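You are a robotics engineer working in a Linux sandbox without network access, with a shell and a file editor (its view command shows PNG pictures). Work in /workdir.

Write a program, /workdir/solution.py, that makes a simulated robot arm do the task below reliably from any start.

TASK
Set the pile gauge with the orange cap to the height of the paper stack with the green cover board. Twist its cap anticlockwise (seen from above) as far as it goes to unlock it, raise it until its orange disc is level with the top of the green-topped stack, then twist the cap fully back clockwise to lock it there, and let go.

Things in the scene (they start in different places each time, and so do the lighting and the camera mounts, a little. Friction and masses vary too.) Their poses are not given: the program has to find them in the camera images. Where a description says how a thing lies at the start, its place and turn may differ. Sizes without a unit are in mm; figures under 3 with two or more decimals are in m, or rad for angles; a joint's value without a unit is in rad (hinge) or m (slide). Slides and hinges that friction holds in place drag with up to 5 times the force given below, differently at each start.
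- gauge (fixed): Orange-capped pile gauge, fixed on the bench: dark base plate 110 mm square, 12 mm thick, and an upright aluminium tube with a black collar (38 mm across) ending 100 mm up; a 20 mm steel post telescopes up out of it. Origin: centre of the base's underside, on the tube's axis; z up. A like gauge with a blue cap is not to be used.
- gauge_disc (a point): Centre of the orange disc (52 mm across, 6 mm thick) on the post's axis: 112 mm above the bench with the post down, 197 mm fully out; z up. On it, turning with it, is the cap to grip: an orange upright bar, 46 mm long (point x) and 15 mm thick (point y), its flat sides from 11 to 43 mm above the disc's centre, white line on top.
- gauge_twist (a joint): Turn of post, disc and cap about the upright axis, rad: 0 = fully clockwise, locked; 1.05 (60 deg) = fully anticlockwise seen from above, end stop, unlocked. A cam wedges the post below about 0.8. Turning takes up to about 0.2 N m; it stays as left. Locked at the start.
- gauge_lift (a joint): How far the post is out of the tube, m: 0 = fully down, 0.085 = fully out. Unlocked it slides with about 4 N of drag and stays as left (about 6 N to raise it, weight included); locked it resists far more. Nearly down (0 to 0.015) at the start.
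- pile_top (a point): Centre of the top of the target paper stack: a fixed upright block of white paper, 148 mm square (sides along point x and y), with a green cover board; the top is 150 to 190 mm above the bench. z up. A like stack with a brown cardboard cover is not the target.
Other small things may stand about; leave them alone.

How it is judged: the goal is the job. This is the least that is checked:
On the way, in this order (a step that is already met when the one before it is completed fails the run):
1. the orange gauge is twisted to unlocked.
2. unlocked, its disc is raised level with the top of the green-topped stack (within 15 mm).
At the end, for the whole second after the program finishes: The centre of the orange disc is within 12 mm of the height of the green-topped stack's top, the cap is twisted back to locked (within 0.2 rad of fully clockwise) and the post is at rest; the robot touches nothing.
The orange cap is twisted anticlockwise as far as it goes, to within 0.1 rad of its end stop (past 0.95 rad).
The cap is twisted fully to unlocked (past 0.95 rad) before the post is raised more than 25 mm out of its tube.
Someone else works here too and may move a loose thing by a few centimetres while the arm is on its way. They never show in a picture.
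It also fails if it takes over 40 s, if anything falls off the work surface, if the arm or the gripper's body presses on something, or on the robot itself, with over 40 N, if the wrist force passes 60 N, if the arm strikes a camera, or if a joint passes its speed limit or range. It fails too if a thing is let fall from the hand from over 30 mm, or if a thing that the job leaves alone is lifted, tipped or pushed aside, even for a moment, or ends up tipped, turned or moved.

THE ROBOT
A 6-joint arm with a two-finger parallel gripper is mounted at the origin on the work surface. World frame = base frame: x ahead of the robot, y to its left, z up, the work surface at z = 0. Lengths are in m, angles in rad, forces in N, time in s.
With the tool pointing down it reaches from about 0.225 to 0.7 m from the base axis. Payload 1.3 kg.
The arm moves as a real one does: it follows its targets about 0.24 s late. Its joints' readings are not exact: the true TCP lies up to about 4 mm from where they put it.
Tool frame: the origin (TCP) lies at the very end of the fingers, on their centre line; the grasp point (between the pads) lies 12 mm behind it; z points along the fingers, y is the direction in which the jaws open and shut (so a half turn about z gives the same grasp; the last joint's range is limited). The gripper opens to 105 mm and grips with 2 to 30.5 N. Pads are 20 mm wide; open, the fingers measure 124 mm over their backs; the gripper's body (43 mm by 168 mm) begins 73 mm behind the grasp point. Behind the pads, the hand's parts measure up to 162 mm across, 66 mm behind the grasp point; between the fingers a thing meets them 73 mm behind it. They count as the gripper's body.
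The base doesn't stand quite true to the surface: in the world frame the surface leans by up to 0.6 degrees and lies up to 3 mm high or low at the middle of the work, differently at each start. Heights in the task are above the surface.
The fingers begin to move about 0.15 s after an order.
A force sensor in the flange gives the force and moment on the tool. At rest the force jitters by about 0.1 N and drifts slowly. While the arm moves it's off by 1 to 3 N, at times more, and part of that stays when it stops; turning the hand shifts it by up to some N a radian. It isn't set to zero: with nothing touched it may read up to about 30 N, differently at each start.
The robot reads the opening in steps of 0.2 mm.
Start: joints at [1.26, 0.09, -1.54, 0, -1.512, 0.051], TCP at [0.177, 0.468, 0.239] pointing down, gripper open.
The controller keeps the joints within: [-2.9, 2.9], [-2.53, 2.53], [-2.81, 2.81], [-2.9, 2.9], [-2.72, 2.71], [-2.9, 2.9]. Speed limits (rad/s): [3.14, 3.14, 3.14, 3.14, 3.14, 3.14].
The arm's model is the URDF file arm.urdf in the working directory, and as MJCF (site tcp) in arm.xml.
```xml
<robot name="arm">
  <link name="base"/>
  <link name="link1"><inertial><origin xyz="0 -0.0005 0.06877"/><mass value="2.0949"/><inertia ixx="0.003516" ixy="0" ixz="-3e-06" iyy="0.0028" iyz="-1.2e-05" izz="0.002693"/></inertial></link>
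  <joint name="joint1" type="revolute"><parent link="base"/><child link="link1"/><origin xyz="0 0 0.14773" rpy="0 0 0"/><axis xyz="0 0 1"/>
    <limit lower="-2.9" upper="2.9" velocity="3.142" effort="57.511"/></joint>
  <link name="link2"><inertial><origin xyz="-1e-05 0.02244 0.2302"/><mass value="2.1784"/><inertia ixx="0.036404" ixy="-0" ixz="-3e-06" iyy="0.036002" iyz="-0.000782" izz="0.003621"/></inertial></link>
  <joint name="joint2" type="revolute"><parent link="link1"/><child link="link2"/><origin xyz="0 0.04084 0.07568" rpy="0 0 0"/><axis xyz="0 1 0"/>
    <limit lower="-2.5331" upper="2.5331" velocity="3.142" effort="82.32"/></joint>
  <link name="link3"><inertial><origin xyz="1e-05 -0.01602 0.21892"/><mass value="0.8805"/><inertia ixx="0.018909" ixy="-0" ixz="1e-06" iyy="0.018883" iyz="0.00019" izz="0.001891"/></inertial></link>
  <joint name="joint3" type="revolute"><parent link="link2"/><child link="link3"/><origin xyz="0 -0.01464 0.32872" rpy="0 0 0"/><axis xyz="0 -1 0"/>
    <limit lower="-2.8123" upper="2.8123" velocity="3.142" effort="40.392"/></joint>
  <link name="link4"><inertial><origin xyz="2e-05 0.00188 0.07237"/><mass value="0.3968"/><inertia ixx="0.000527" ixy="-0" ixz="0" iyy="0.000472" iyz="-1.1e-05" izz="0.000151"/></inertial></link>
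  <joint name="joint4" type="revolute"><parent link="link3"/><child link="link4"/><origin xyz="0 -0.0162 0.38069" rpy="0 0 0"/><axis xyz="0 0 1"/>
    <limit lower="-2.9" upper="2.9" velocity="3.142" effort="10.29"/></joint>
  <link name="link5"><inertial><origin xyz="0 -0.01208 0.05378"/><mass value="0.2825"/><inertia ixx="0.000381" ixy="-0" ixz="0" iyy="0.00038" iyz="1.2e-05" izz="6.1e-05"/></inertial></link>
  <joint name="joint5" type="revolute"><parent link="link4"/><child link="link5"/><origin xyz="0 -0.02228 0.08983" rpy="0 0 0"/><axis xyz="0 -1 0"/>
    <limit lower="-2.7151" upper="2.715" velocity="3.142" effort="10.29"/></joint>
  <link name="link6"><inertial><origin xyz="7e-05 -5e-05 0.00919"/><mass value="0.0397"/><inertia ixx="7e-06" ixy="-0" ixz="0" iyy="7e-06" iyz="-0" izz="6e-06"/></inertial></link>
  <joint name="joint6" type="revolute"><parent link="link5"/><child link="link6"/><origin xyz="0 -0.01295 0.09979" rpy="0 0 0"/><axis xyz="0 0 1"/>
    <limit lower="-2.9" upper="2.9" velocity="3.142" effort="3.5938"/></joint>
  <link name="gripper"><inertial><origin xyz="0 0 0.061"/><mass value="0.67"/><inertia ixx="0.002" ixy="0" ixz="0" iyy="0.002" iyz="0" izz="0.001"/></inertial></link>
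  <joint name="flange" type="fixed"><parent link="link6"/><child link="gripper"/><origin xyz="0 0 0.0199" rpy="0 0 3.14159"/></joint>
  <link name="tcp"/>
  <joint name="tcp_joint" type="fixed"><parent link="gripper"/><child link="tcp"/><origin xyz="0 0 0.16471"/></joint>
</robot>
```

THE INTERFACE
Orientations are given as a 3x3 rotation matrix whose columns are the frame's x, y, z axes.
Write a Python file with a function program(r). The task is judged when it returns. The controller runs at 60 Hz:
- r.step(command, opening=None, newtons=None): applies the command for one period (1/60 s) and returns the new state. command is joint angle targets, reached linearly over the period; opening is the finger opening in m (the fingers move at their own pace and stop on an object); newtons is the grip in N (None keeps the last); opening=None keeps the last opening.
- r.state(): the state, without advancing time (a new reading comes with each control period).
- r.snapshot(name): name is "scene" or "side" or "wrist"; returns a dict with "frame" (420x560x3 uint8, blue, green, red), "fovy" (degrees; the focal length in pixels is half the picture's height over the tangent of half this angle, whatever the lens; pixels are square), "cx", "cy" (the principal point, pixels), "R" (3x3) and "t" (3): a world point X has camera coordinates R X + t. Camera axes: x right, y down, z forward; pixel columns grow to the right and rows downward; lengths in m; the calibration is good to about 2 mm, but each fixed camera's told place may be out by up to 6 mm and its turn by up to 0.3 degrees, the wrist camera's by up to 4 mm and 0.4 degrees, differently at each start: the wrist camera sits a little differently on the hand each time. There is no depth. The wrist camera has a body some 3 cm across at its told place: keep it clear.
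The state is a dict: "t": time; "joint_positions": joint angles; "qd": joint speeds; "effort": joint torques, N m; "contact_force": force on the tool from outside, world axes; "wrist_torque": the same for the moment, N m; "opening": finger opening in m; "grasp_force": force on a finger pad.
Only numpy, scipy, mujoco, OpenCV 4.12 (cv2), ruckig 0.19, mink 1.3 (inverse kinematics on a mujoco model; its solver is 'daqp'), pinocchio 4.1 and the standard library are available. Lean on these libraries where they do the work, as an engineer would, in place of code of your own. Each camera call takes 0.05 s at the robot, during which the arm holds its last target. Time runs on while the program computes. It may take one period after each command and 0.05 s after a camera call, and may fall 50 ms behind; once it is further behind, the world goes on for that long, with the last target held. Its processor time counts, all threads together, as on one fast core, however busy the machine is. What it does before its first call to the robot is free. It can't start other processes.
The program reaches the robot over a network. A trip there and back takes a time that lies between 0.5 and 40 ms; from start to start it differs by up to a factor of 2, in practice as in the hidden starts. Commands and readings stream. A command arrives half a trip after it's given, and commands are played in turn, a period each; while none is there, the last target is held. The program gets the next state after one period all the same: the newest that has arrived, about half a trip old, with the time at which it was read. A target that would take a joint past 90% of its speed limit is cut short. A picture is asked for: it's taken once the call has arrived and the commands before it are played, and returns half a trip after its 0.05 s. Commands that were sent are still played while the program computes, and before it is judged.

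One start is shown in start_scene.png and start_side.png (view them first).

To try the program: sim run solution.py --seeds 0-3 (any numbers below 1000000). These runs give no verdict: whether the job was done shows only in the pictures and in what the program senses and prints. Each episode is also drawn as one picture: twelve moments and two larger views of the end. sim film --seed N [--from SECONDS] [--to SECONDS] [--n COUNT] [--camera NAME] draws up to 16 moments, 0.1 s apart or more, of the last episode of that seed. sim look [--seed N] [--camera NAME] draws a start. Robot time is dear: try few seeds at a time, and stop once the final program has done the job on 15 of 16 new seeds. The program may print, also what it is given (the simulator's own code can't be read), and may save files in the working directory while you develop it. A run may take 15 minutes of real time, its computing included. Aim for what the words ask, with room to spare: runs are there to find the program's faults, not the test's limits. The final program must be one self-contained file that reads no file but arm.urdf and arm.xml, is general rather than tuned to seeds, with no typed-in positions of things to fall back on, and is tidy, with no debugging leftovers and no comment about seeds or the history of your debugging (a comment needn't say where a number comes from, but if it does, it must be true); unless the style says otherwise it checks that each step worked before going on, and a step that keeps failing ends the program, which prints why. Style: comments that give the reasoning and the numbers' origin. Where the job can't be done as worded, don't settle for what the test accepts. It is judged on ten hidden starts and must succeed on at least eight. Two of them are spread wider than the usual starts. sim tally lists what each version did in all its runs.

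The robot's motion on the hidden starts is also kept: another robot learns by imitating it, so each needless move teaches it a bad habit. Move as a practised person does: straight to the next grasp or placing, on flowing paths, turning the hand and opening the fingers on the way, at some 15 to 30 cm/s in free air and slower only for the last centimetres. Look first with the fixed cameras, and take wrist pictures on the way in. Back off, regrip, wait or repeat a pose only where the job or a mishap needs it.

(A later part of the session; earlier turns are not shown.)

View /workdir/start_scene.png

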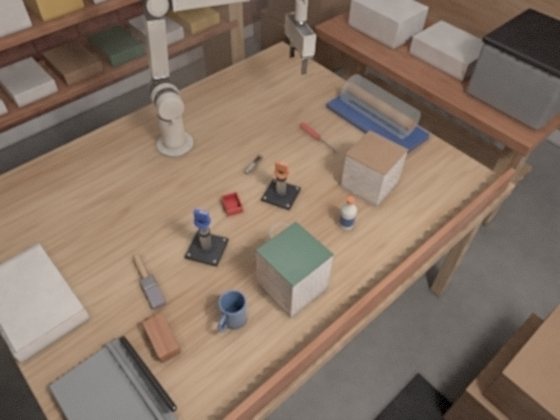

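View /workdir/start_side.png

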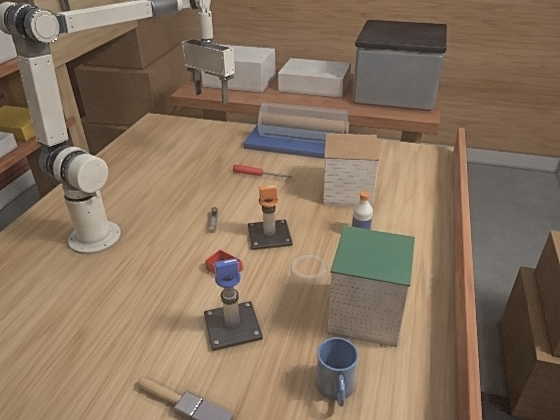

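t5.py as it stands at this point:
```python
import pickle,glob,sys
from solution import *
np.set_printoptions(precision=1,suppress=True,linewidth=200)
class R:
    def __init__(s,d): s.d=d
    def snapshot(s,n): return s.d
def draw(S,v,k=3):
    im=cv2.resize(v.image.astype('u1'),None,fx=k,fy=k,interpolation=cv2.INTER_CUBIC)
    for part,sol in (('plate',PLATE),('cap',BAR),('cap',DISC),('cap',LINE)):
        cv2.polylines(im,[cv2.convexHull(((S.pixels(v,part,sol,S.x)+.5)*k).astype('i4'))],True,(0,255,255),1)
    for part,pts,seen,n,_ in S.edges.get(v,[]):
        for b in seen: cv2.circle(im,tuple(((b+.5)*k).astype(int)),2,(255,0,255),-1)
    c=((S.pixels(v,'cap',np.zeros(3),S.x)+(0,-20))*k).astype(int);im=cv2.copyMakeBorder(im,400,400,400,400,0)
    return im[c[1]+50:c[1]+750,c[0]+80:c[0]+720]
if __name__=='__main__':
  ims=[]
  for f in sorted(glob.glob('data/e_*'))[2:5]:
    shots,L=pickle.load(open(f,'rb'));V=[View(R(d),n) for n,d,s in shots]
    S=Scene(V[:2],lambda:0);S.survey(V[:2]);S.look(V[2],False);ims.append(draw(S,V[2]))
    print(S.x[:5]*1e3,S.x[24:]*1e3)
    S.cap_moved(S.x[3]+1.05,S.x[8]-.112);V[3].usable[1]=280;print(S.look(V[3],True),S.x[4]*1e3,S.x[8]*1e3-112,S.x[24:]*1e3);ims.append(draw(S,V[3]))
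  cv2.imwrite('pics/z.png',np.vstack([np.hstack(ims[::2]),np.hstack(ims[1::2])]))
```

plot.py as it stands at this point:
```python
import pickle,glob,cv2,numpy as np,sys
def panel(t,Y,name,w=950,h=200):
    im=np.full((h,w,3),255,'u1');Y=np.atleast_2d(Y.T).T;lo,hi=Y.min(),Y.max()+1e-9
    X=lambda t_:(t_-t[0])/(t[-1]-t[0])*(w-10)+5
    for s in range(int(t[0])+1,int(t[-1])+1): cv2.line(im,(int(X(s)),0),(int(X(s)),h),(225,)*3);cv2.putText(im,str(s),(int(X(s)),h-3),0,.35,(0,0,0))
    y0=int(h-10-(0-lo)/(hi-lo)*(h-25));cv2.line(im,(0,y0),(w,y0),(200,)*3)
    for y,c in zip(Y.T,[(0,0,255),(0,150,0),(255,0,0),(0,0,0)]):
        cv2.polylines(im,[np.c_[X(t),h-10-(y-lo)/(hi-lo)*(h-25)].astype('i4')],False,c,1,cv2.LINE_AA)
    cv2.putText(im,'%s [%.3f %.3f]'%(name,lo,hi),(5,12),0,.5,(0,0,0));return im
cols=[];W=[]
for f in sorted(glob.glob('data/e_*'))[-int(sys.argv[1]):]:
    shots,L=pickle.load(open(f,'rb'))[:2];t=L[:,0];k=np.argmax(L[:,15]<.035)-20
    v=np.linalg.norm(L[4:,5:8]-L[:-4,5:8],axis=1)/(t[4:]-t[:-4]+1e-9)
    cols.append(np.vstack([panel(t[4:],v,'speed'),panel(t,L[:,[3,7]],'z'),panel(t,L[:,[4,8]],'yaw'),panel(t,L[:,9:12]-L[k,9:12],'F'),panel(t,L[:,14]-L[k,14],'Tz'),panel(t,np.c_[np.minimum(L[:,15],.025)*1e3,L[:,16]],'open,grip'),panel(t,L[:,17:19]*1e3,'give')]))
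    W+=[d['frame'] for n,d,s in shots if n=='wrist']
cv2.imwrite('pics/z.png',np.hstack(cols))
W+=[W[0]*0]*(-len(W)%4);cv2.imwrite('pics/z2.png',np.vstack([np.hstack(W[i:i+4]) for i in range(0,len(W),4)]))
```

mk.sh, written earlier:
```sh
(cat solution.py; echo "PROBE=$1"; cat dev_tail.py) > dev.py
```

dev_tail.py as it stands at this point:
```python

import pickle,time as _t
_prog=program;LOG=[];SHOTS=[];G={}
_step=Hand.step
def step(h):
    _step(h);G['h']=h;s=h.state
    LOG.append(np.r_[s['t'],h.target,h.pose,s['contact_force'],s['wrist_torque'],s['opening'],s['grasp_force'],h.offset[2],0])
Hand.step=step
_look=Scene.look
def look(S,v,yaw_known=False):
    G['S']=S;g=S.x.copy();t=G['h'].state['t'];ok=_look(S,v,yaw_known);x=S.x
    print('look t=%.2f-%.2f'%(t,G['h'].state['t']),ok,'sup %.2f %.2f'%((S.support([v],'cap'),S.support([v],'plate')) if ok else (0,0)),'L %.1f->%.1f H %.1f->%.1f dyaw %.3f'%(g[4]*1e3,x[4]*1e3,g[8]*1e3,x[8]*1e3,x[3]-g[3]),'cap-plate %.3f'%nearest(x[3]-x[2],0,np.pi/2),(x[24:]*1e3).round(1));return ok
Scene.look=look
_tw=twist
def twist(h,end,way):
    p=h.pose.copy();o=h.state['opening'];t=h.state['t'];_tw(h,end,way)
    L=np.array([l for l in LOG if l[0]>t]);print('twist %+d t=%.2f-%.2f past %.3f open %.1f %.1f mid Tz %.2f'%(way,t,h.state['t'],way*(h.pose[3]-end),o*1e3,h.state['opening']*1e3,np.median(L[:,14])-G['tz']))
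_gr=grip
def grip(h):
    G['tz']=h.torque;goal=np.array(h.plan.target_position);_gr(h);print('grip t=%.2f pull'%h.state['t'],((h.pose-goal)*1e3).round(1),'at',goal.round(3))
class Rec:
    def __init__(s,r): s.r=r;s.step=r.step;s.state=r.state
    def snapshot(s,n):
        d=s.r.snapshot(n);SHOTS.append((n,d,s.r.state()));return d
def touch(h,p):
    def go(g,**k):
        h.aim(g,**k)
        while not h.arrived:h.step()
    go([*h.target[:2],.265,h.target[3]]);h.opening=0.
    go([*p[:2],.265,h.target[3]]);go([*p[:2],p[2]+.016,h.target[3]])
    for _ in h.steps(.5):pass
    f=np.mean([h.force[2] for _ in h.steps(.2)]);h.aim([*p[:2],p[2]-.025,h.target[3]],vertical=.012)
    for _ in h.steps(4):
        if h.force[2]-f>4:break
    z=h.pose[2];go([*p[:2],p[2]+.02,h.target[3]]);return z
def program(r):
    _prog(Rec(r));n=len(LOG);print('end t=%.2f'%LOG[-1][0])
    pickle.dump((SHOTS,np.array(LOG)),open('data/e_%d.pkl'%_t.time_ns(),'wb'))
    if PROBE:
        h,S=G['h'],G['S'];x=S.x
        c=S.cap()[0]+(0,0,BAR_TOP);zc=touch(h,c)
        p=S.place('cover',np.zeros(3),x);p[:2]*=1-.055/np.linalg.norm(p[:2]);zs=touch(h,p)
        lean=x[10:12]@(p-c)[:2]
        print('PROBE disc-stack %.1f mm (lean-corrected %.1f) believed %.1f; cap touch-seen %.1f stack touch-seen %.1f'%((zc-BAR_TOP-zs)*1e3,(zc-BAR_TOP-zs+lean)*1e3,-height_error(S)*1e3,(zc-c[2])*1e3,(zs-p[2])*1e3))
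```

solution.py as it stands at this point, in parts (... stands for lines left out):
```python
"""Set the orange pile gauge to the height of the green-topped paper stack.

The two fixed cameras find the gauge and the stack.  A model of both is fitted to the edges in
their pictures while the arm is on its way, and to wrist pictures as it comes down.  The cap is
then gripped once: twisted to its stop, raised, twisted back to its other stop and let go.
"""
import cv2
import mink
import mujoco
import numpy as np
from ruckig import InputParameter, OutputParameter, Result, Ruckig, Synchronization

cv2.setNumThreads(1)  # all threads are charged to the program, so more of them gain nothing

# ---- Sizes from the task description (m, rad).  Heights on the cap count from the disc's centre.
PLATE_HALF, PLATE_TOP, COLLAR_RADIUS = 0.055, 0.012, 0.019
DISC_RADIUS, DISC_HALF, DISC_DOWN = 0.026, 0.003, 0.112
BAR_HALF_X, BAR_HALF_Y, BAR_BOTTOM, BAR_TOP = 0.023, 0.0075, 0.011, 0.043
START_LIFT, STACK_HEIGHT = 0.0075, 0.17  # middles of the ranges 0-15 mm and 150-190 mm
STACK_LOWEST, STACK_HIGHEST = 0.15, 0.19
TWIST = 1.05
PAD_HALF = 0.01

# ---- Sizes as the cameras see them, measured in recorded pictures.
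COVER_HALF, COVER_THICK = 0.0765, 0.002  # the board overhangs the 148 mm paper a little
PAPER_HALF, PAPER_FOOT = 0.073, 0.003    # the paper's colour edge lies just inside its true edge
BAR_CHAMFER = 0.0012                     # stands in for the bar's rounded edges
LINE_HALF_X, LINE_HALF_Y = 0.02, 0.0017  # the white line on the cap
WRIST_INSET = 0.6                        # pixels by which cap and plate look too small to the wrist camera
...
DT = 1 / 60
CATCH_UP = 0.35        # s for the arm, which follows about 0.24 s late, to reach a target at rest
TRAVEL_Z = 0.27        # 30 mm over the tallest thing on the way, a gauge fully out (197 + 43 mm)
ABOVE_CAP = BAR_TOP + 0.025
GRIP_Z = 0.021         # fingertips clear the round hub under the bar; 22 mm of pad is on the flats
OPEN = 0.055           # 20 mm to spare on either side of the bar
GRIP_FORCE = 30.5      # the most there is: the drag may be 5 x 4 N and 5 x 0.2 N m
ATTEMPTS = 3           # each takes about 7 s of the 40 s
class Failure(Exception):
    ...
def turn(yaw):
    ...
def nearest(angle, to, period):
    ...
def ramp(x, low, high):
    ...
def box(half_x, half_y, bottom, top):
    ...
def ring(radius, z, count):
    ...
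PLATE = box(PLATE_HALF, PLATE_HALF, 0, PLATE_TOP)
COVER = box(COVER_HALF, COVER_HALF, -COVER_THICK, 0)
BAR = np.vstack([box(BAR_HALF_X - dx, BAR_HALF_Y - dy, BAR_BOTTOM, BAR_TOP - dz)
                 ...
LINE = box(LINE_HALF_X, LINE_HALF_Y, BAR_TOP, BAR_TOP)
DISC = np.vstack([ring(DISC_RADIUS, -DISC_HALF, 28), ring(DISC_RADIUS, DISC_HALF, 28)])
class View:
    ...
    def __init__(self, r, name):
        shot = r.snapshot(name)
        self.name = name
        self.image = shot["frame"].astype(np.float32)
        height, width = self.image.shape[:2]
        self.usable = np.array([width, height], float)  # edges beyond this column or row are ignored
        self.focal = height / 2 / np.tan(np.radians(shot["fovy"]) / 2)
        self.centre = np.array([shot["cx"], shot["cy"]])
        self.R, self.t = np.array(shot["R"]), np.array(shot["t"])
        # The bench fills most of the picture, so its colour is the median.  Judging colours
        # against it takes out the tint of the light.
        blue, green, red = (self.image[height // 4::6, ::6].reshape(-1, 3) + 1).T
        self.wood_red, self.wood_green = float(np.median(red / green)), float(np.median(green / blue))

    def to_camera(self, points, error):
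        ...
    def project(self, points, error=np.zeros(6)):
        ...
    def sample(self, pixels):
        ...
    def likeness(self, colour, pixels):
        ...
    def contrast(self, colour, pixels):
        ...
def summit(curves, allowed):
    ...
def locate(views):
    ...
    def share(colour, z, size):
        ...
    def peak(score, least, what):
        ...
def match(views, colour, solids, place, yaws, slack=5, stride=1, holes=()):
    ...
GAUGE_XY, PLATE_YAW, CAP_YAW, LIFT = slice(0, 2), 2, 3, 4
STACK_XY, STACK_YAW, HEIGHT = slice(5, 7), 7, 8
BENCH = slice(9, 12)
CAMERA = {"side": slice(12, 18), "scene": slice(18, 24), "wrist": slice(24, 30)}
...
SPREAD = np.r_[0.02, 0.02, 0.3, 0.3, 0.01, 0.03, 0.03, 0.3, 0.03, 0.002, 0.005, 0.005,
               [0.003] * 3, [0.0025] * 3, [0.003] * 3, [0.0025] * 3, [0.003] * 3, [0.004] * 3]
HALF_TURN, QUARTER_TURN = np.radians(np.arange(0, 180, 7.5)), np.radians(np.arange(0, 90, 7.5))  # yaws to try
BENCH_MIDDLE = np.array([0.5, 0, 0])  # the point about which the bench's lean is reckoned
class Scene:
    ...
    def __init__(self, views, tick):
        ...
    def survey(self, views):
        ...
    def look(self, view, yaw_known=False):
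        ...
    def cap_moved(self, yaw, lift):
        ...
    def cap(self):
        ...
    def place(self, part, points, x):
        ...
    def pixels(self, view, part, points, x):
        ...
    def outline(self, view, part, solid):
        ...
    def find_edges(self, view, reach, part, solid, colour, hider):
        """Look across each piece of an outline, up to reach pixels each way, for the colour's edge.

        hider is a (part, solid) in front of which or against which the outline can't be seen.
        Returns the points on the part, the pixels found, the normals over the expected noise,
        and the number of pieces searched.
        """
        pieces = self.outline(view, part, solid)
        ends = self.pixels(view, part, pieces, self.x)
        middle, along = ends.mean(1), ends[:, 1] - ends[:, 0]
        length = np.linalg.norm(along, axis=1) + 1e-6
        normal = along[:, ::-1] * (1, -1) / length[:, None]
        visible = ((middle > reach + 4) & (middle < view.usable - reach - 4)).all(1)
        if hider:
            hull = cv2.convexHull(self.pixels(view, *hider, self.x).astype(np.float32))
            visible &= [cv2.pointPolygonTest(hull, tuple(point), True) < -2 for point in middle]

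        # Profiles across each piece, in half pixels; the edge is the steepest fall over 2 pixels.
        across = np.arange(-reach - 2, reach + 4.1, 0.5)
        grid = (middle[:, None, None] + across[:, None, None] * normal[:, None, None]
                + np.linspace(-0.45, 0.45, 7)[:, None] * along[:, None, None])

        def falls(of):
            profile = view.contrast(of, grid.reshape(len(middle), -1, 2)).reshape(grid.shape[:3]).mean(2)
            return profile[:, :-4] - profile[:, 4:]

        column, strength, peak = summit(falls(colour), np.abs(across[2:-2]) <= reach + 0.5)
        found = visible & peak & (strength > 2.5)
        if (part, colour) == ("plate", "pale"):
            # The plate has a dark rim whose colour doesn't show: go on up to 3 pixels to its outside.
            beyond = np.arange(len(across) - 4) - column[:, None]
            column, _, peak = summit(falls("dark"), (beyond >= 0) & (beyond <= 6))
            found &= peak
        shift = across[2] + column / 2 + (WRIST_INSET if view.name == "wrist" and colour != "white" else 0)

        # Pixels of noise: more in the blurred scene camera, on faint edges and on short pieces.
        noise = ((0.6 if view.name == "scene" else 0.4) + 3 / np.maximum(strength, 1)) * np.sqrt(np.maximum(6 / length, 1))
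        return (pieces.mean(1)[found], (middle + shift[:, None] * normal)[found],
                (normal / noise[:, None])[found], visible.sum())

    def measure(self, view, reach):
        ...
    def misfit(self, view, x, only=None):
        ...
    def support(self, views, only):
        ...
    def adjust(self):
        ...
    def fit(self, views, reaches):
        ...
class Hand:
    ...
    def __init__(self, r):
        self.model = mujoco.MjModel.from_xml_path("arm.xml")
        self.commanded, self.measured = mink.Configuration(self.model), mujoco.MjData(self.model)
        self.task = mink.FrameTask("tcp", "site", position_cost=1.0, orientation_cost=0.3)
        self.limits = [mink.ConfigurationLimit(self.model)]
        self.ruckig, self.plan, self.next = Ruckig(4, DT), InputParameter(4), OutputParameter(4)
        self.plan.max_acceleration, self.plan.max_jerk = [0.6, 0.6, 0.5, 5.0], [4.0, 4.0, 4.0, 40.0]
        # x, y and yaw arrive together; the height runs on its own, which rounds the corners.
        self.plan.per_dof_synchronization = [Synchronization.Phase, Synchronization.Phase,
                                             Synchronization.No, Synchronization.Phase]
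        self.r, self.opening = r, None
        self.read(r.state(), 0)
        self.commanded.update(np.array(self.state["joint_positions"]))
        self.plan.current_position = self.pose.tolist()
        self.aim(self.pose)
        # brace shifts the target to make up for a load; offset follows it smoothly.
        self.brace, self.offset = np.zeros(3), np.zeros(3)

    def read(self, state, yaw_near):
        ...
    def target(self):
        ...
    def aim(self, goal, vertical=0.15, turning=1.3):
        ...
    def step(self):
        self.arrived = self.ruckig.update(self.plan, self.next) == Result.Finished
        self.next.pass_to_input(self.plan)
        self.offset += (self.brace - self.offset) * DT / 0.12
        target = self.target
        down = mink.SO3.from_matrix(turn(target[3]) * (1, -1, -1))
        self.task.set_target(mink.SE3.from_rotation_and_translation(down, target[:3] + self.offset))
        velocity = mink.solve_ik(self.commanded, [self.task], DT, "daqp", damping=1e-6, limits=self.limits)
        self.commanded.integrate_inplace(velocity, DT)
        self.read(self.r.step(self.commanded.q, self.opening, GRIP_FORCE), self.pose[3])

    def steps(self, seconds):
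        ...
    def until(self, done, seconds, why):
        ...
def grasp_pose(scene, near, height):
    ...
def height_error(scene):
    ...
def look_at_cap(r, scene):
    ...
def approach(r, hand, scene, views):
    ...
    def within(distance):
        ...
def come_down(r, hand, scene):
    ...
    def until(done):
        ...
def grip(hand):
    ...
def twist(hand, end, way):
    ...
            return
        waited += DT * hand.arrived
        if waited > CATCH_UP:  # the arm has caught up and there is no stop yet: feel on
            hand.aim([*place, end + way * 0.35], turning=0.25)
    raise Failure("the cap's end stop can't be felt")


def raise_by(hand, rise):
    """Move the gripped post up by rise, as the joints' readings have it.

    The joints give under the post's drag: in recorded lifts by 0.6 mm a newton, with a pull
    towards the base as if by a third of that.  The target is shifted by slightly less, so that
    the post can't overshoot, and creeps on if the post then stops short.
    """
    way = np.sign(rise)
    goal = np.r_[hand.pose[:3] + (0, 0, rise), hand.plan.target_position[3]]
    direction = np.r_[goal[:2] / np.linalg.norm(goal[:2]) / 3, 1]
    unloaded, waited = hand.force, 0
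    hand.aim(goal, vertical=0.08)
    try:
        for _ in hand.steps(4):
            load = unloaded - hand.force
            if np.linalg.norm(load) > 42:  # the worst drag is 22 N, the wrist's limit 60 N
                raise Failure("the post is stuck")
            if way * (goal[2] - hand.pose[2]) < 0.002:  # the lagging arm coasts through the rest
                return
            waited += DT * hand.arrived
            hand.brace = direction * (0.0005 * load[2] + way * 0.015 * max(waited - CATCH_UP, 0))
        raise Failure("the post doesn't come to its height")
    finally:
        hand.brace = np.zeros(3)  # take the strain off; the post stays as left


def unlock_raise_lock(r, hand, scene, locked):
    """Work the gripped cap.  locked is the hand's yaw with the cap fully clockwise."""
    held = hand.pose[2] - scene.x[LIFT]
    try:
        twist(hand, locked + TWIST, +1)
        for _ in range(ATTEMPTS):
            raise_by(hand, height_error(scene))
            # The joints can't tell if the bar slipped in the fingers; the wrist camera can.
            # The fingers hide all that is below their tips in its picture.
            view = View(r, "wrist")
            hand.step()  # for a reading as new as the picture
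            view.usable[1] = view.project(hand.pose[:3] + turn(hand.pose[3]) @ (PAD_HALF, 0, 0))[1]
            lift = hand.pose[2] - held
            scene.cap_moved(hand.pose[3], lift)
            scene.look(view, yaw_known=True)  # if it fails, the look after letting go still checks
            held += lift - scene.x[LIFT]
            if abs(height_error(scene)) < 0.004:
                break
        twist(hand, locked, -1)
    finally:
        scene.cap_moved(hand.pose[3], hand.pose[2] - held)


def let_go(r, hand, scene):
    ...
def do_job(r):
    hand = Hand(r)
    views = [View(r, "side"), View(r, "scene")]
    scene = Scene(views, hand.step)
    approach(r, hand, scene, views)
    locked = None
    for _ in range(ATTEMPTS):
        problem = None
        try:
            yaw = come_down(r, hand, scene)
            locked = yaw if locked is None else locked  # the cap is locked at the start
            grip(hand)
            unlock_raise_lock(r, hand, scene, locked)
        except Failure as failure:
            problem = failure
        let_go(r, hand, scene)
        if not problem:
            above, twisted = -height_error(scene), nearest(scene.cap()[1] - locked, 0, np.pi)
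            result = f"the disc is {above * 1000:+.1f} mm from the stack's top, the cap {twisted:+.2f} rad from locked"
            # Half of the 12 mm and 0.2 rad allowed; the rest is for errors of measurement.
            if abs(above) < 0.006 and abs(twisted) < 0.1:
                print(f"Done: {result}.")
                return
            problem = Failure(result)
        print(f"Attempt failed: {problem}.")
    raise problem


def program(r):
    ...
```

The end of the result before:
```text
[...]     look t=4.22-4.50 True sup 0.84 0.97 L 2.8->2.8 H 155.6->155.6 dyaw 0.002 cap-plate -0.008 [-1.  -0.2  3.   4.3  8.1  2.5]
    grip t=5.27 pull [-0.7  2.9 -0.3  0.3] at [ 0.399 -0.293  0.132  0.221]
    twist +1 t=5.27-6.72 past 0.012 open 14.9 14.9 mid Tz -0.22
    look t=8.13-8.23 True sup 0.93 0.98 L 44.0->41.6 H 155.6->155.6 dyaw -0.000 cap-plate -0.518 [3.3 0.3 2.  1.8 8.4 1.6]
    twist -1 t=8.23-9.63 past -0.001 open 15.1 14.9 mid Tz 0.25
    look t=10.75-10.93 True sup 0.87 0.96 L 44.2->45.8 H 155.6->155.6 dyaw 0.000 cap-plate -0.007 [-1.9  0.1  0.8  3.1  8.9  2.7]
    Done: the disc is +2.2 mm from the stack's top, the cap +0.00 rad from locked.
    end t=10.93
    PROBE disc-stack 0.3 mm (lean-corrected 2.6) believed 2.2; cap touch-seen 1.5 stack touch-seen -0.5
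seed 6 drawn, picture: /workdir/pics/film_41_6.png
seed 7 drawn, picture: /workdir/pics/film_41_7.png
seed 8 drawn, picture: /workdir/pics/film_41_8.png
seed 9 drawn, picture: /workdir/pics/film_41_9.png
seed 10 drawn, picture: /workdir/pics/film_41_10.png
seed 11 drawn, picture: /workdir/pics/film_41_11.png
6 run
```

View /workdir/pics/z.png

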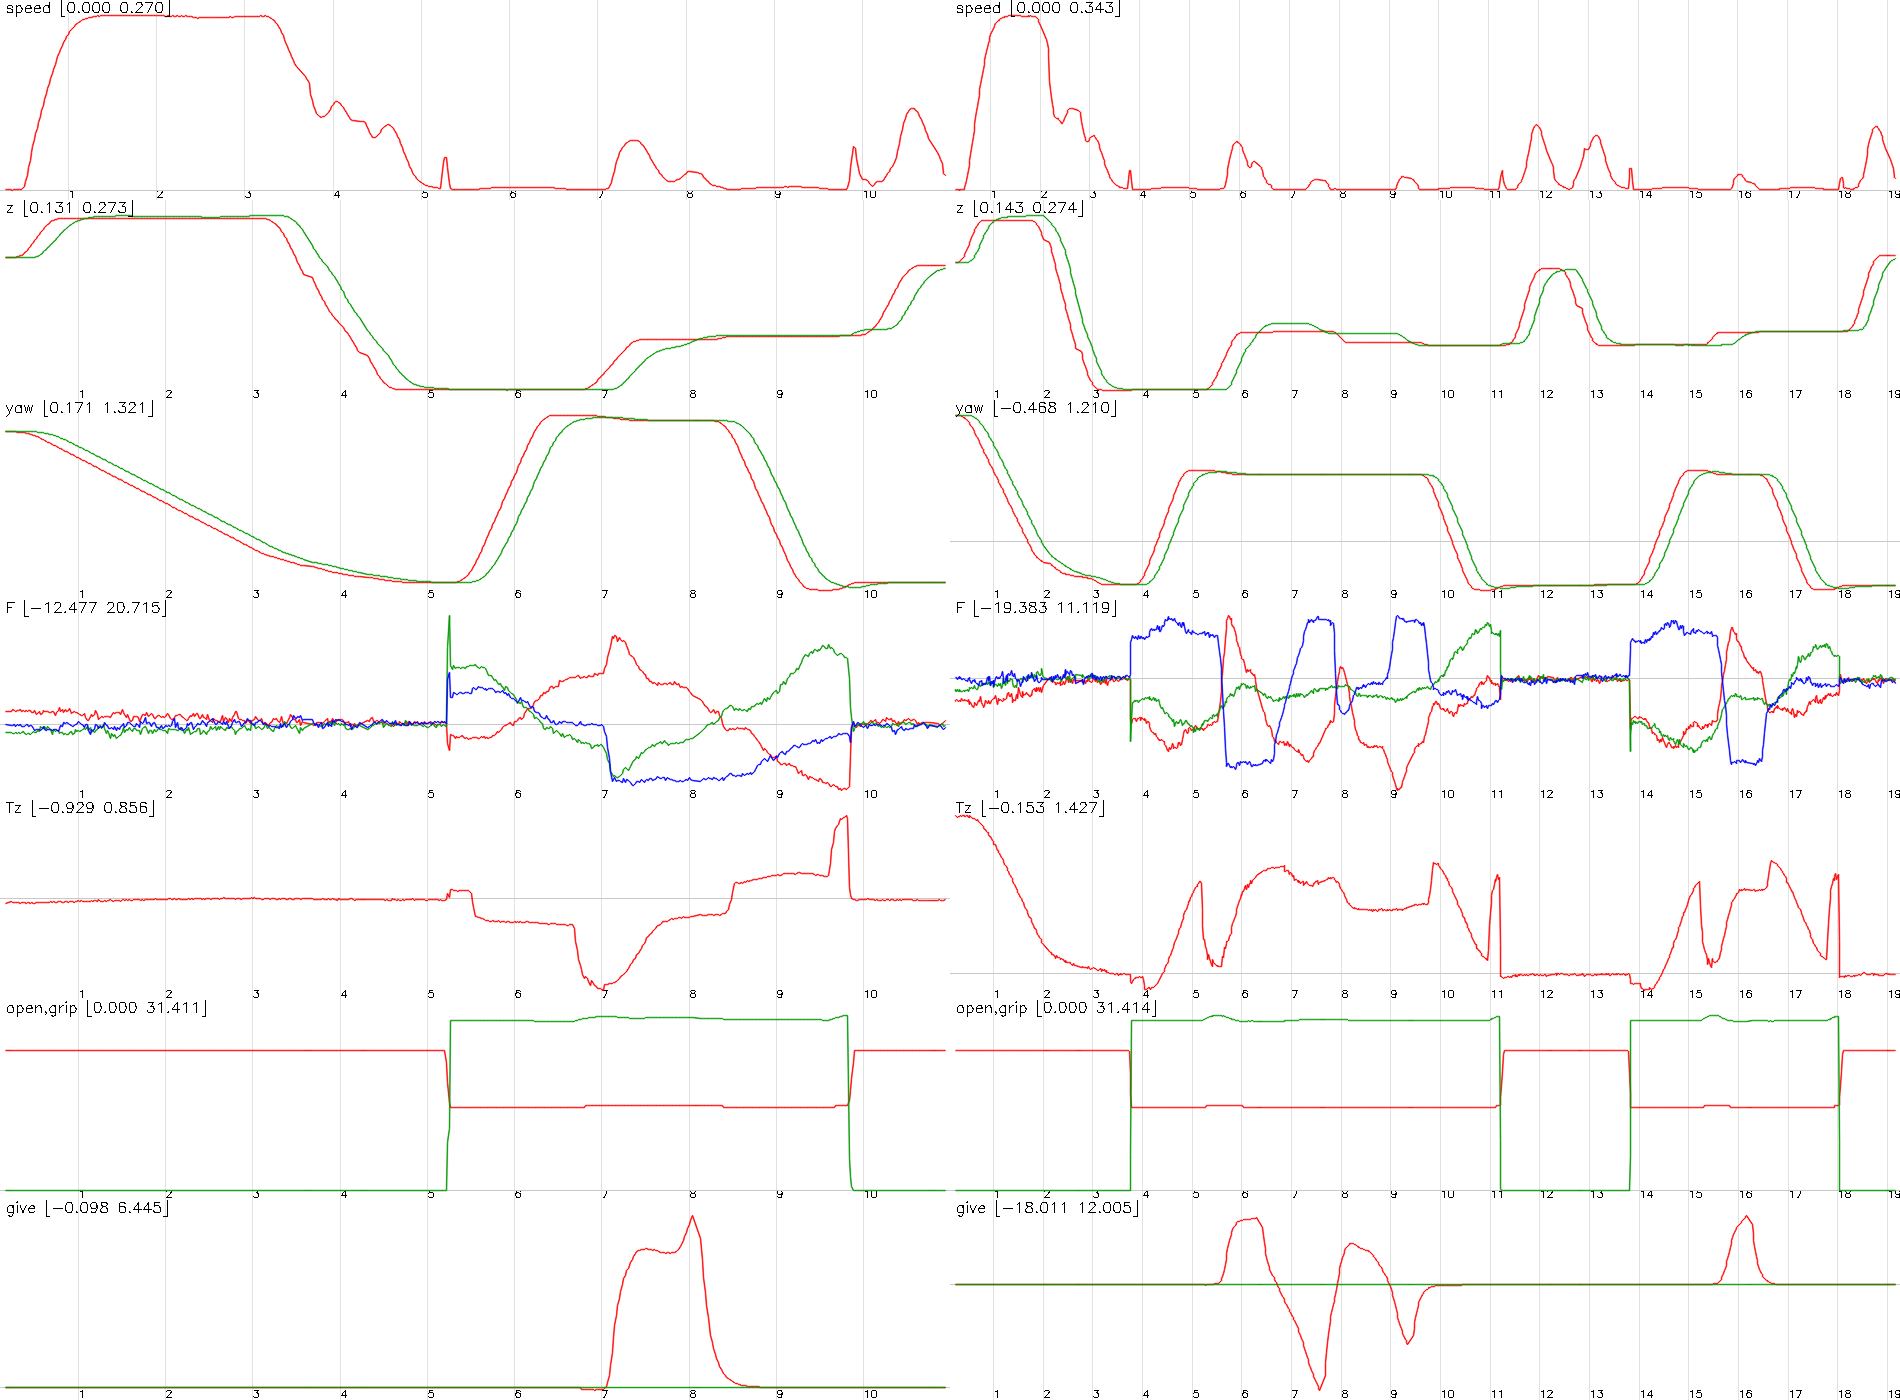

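```bash
cd /workdir; cat > t11.py <<'E'
from t5 import *
import solution,copy
F=sorted(glob.glob('data/e_*'))[5:17]
m=mujoco.MjModel.from_xml_path('arm.xml');d=mujoco.MjData(m)
def pose(q):
    d.qpos[:]=q;mujoco.mj_kinematics(m,d);x=d.site_xmat[0];return np.r_[d.site_xpos[0],np.arctan2(x[3],x[0])]
out={}
for f in F:
    shots,L=pickle.load(open(f,'rb'));V=[View(R(d_),n) for n,d_,s in shots]
    S0=Scene(V[:2],lambda:0);S0.survey(V[:2]);S0.look(V[2]);S0.look(V[3]);L0=S0.x[4]
    k=(L[:,16]>15).argmax();z0=L[k+3,7];p=pose(shots[4][2]['joint_positions']);true=L0+p[2]-z0
    for name in ('asis','loose','full','fullloose','looser','fulllooser'):
        S=copy.deepcopy(S0);v=V[4]
        v.usable[1]=420 if 'full' in name else v.project(p[:3]+turn(p[3])@(.01,0,0))[1]
        S.cap_moved(p[3],true-.006)
        if 'loose' in name:
            k_=2 if 'looser' in name else 1
            S.spread[:2]=.003*k_;S.spread[10:12]=.005*k_;S.spread[24:]=SPREAD[24:]*k_;S.spread[26]=.001
        ok=S.look(v,True);out.setdefault(name,[]).append((S.x[4]-true)*1e3 if ok else np.nan)
for n,c in out.items():print('%-11s'%n,np.array(c),'%.1f %.1f'%(np.nanmean(c),np.nanstd(c)))
E
OMP_NUM_THREADS=1 python t11.py
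```

```text
asis        [-0.7  1.2 -2.  -0.6  0.4  1.2  2.9  1.4  0.8 -0.1 -2.3  2.2] 0.4 1.5
loose       [ 0.5  0.2  1.5 -0.9  3.7 -1.3  2.5  4.5  0.1 -0.  -0.2  2.2] 1.1 1.7
full        [-0.7  0.5 -3.9 -1.2 -0.6  0.7  0.4  1.5  0.8 -1.3 -2.3 -0.1] -0.5 1.5
fullloose   [-0.7  0.1 -4.  -1.4 -1.   0.3 -0.   1.8  0.7 -1.5 -2.1 -0.4] -0.7 1.4
looser      [ 0.9 -0.   1.9 -0.9  4.  -1.8  2.6  4.7  0.3  0.   0.3  2.3] 1.2 1.8
fulllooser  [-0.7  0.1 -4.  -1.4 -1.   0.3 -0.1  1.8  0.8 -1.5 -2.1 -0.4] -0.7 1.4
```

```bash
cd /workdir; python - <<'E'
s=open('solution.py').read()
def rep(a,b):
    global s
    assert s.count(a)==1,a
    s=s.replace(a,b)
def cut(a,b,new):
    global s
    i=s.index(a);j=s.index(b,i);s=s[:i]+new+s[j:]
rep('import cv2\n','from collections import deque\n\nimport cv2\n')
cut('def raise_by','def unlock_raise_lock','''def raise_by(hand, rise):
    """Move the gripped post up by rise, as the joints' readings have it.

    The joints give under the post's drag, so that the hand sags by 5 to 10 mm.  The sag is the gap
    between the height that the targets sent so far call for and the real one; it is added to
    the goal as it builds up.  The same give pulls the hand towards the base, so the target is
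    also shifted outwards.  The numbers are from recorded lifts.
    """
    delay, lag, outwards_per_newton = 0.175, 0.078, 0.00017  # the loaded arm: a delay and two lags (s)
    goal = np.r_[hand.pose[:3] + (0, 0, rise), hand.plan.target_position[3]]
    outwards = goal[:2] / np.linalg.norm(goal[:2])
    lagging = due = hand.target[2]
    sent, before, share = deque([due] * round(delay / DT)), hand.force, 1 - np.exp(-DT / lag)
    hand.aim(goal, vertical=0.08)
    try:
        for _ in hand.steps(4):
            load = before - hand.force
            if np.linalg.norm(load) > 45:  # the worst drag is 22 N, the wrist's limit 60 N
                raise Failure("the post is stuck")
            if np.sign(rise) * (goal[2] - hand.pose[2]) < 0.002:  # the lagging arm coasts through the rest
                return
            sent.append(hand.target[2])
            lagging += share * (sent.popleft() - lagging)
            due += share * (lagging - due)
            hand.aim(goal + (0, 0, due - hand.pose[2], 0), vertical=0.08)
            hand.brace = outwards * outwards_per_newton * load[2]
        raise Failure("the post doesn't come to its height")
    finally:  # take the strain off; the post stays as left
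        hand.aim([*hand.pose[:3], goal[3]])
        hand.brace = np.zeros(2)


''')
rep('self.brace, self.offset = np.zeros(3), np.zeros(3)','self.brace, self.offset = np.zeros(2), np.zeros(2)')
rep('# brace shifts the target to','# brace shifts the target sideways to')
rep('target[:3] + self.offset','target[:3] + (*self.offset, 0)')
cut('            # The fingers hide all','            lift = hand.pose','''            view = View(r, "wrist")
            hand.step()  # for a reading as new as the picture
''')
rep('PAD_HALF = 0.01\n','')
rep("        self.usable = np.array([width, height], float)  # edges beyond this column or row are ignored\n","        self.size = np.array([width, height])\n")
rep('view.usable - reach','view.size - reach')
rep('abs(height_error(scene)) < 0.004:','abs(height_error(scene)) < 0.005:  # this look scatters by about 1.5 mm')
rep('''            # Half of the 12 mm and 0.2 rad allowed; the rest is for errors of measurement.
            if abs(above) < 0.006''','''            # Of the 12 mm and 0.2 rad allowed, 5 mm and 0.1 rad are kept for errors of measurement.
            if abs(above) < 0.007''')
open('solution.py','w').write(s)
t=open('dev_tail.py').read().replace('h.offset[2]','h.offset[0]');open('dev_tail.py','w').write(t)
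E
sh mk.sh 0; sim run dev.py --seeds 6-11; python plot.py 2
```

View /workdir/pics/z.png

```text
seed 6: ran (11.0 s, 0.1 s of it while the program computed)
  peaks (forces smoothed over 0.04 s; joint_speed as a share of its limit): {'wrist_N': 19.86, 'joint_speed': 0.42}
  printed:
    look t=2.12-2.40 True sup 0.81 0.94 L 16.4->14.8 H 179.4->176.7 dyaw -0.050 cap-plate -0.003 [ 2.8  0.4 -3.8  0.9 -8.  -2.3]
    look t=2.65-2.93 True sup 0.89 1.00 L 14.8->13.9 H 176.7->176.0 dyaw 0.004 cap-plate 0.002 [ 2.7  0.5 -3.1  2.8 -7.9 -2.5]
    grip t=3.75 pull [ 0.4  1.   0.3 -0.8] at [ 0.494  0.071  0.152 -0.357]
    twist +1 t=3.75-5.20 past 0.013 open 14.9 14.9 mid Tz -0.25
    look t=6.78-6.88 True sup 0.77 0.95 L 62.8->62.9 H 176.0->176.0 dyaw -0.002 cap-plate -0.502 [ 4.6  1.2 -3.1  4.1 -6.  -2.1]
    twist -1 t=6.88-8.37 past 0.013 open 15.1 14.9 mid Tz 0.37
    look t=9.48-9.67 True sup 0.88 0.96 L 64.8->63.8 H 176.0->176.0 dyaw 0.006 cap-plate -0.006 [ 2.   0.6 -3.8  1.4 -6.9 -1.6]
    Done: the disc is -0.2 mm from the stack's top, the cap -0.01 rad from locked.
    end t=9.67
seed 7: ran (11.86 s, 0.05 s of it while the program computed)
  peaks (forces smoothed over 0.04 s; joint_speed as a share of its limit): {'wrist_N': 20.57, 'joint_speed': 0.41}
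  printed:
    look t=3.15-3.42 True sup 0.78 0.98 L 11.2->10.2 H 164.6->164.8 dyaw 0.044 cap-plate 0.006 [  1.8   0.1  -0.1   7.2 -11.   -3.2]
    look t=3.78-4.06 True sup 0.87 0.97 L 10.2->11.6 H 164.8->165.1 dyaw -0.006 cap-plate -0.001 [ 0.9  0.1  0.4  7.1 -8.8 -2.4]
    grip t=4.79 pull [-0.2 -0.9  0.4 -1.2] at [ 0.428 -0.183  0.144 -0.326]
    twist +1 t=4.79-6.19 past 0.010 open 14.9 14.9 mid Tz -0.23
    look t=7.69-7.79 True sup 0.74 0.98 L 51.6->52.2 H 165.1->165.1 dyaw -0.001 cap-plate -0.509 [ 2.   1.6  0.7 11.1  0.9  0.7]
    twist -1 t=7.79-9.29 past 0.020 open 15.1 14.9 mid Tz 0.34
    look t=10.38-10.54 True sup 0.86 0.96 L 52.6->51.4 H 165.1->165.1 dyaw 0.020 cap-plate -0.002 [ 1.   0.4 -0.1  7.2 -8.3 -1.9]
    Done: the disc is -1.6 mm from the stack's top, the cap -0.00 rad from locked.
    end t=10.54
seed 8: ran (10.6 s, 0.05 s of it while the program computed)
  peaks (forces smoothed over 0.04 s; joint_speed as a share of its limit): {'wrist_N': 21.84, 'joint_speed': 0.41}
  printed:
    look t=1.93-2.21 True sup 0.87 0.96 L 9.2->7.5 H 159.3->159.5 dyaw 0.149 cap-plate -0.011 [-4.   0.6 -1.2  4.9 -2.4  0.3]
    look t=2.51-2.78 True sup 0.83 0.96 L 7.5->7.2 H 159.5->158.8 dyaw 0.020 cap-plate 0.011 [-4.8  1.4 -0.6  5.7  1.   1.6]
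    grip t=3.58 pull [ 0.4 -0.9  0.3 -1. ] at [0.447 0.123 0.141 0.354]
    twist +1 t=3.58-4.97 past 0.003 open 14.9 14.9 mid Tz -0.10
    look t=6.45-6.55 True sup 0.77 1.00 L 45.6->47.4 H 158.8->158.8 dyaw -0.001 cap-plate -0.506 [-0.6 -1.  -1.3  5.   2.4  1.2]
    twist -1 t=6.55-8.00 past 0.014 open 15.1 14.9 mid Tz 0.17
    look t=9.10-9.28 True sup 0.81 0.96 L 47.6->45.8 H 158.8->158.8 dyaw 0.008 cap-plate 0.002 [-4.3  1.  -2.1  3.7 -0.1  1.3]
    Done: the disc is -1.0 mm from the stack's top, the cap -0.01 rad from locked.
    end t=9.28
seed 9: ran (11.98 s, 0.05 s of it while the program computed)
  peaks (forces smoothed over 0.04 s; joint_speed as a share of its limit): {'wrist_N': 19.69, 'joint_speed': 0.41}
  printed:
    look t=3.34-3.62 True sup 0.80 0.96 L 7.5->7.9 H 151.3->148.5 dyaw 0.108 cap-plate 0.015 [ 5.5 -0.  -2.7  9.5 -3.7 -1.7]
    look t=3.91-4.19 True sup 0.89 0.98 L 7.9->8.8 H 148.5->149.4 dyaw -0.006 cap-plate 0.009 [ 4.3 -0.2 -1.7 10.2 -0.1 -0.8]
    grip t=4.99 pull [-0.8  2.4  0.3 -0.4] at [ 0.544 -0.242  0.144  0.34 ]
    twist +1 t=4.99-6.39 past 0.003 open 14.9 14.9 mid Tz -0.26
    look t=7.83-7.92 True sup 0.77 0.98 L 36.6->37.7 H 149.4->149.4 dyaw 0.001 cap-plate -0.507 [ 6.   2.8  0.1  8.6  1.2 -1.7]
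    twist -1 t=7.92-9.36 past 0.011 open 15.1 14.9 mid Tz -0.01
    look t=10.47-10.65 True sup 0.87 0.98 L 39.2->37.8 H 149.4->149.4 dyaw 0.001 cap-plate -0.001 [ 3.8  0.2 -2.7  9.6  1.7 -1. ]
    Done: the disc is -0.2 mm from the stack's top, the cap -0.01 rad from locked.
    end t=10.65
seed 10: ran (17.41 s, 0.05 s of it while the program computed)
  peaks (forces smoothed over 0.04 s; joint_speed as a share of its limit): {'wrist_N': 19.76, 'joint_speed': 0.41}
  printed:
    look t=2.01-2.31 True sup 0.81 0.96 L 11.0->11.5 H 166.4->164.9 dyaw 0.034 cap-plate 0.040 [ 4.3 -0.2 -0.4  1.3 -9.3 -3.4]
    look t=2.66-2.95 True sup 0.85 0.98 L 11.5->10.1 H 164.9->164.8 dyaw -0.041 cap-plate -0.000 [ 3.5 -0.8 -0.1  2.8 -8.  -3.4]
    grip t=3.78 pull [-0.9 -2.2  0.2  0.3] at [ 0.519  0.077  0.143 -0.418]
    twist +1 t=3.78-5.22 past 0.005 open 14.9 14.9 mid Tz 0.10
    look t=6.52-6.62 True sup 0.73 0.98 L 56.8->56.0 H 164.8->164.8 dyaw 0.000 cap-plate -0.513 [ 6.   3.5  1.6  2.1 -8.  -4.1]
    twist -1 t=6.62-8.07 past 0.011 open 14.9 14.9 mid Tz 0.71
    look t=9.22-9.41 True sup 0.87 0.98 L 60.1->60.6 H 164.8->164.8 dyaw 0.010 cap-plate -0.000 [ 2.2 -1.7 -0.8  0.8 -6.2 -2.8]
    Attempt failed: the disc is +7.8 mm from the stack's top, the cap -0.00 rad from locked.
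    look t=9.81-10.00 True sup 0.86 0.98 L 60.6->60.4 H 164.8->164.8 dyaw -0.008 cap-plate -0.009 [ 2.2 -1.5 -1.   1.3 -6.1 -2.8]
    grip t=10.90 pull [-1.1 -2.6  0.3  0.2] at [ 0.519  0.077  0.194 -0.427]
    twist +1 t=10.90-12.33 past 0.005 open 14.9 14.9 mid Tz 0.08
    look t=13.18-13.28 True sup 0.72 1.00 L 54.0->57.5 H 164.8->164.8 dyaw -0.001 cap-plate -0.513 [ 5.8  3.4  1.6  1.7 -7.9 -3.9]
    twist -1 t=13.28-14.72 past 0.009 open 14.9 14.9 mid Tz 0.71
    look t=15.88-16.07 True sup 0.84 0.98 L 56.8->53.8 H 164.8->164.8 dyaw 0.007 cap-plate -0.002 [ 2.2 -1.5 -0.7  1.  -6.2 -2.8]
    Done: the disc is +1.1 mm from the stack's top, the cap -0.00 rad from locked.
    end t=16.07
seed 11: ran (12.26 s, 0.05 s of it while the program computed)
  peaks (forces smoothed over 0.04 s; joint_speed as a share of its limit): {'wrist_N': 20.7, 'joint_speed': 0.41}
  printed:
    look t=3.58-3.86 True sup 0.90 1.00 L 5.6->2.8 H 157.5->155.6 dyaw -0.034 cap-plate -0.004 [ 0.2 -0.1  3.4  5.5  6.4  1.7]
    look t=4.22-4.51 True sup 0.87 0.98 L 2.8->2.9 H 155.6->155.6 dyaw -0.004 cap-plate -0.006 [-1.  -0.2  2.9  4.3  8.1  2.6]
    grip t=5.26 pull [-0.8  2.9 -0.4  0.5] at [ 0.399 -0.293  0.132  0.222]
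    twist +1 t=5.26-6.71 past 0.012 open 14.9 14.9 mid Tz -0.23
    look t=8.11-8.21 True sup 0.73 0.97 L 45.4->41.8 H 155.6->155.6 dyaw 0.001 cap-plate -0.516 [3.2 0.4 1.9 1.9 8.6 1.1]
    twist -1 t=8.21-9.62 past 0.003 open 15.1 14.9 mid Tz 0.24
    look t=10.74-10.93 True sup 0.87 0.96 L 46.6->49.4 H 155.6->155.6 dyaw 0.009 cap-plate -0.002 [-2.  -0.3  0.6  2.1  9.2  2. ]
    Done: the disc is +5.8 mm from the stack's top, the cap +0.01 rad from locked.
    end t=10.93
seed 6 drawn, picture: /workdir/pics/film_47_6.png
seed 7 drawn, picture: /workdir/pics/film_47_7.png
seed 8 drawn, picture: /workdir/pics/film_47_8.png
seed 9 drawn, picture: /workdir/pics/film_47_9.png
seed 10 drawn, picture: /workdir/pics/film_47_10.png
seed 11 drawn, picture: /workdir/pics/film_47_11.png
6 run
```

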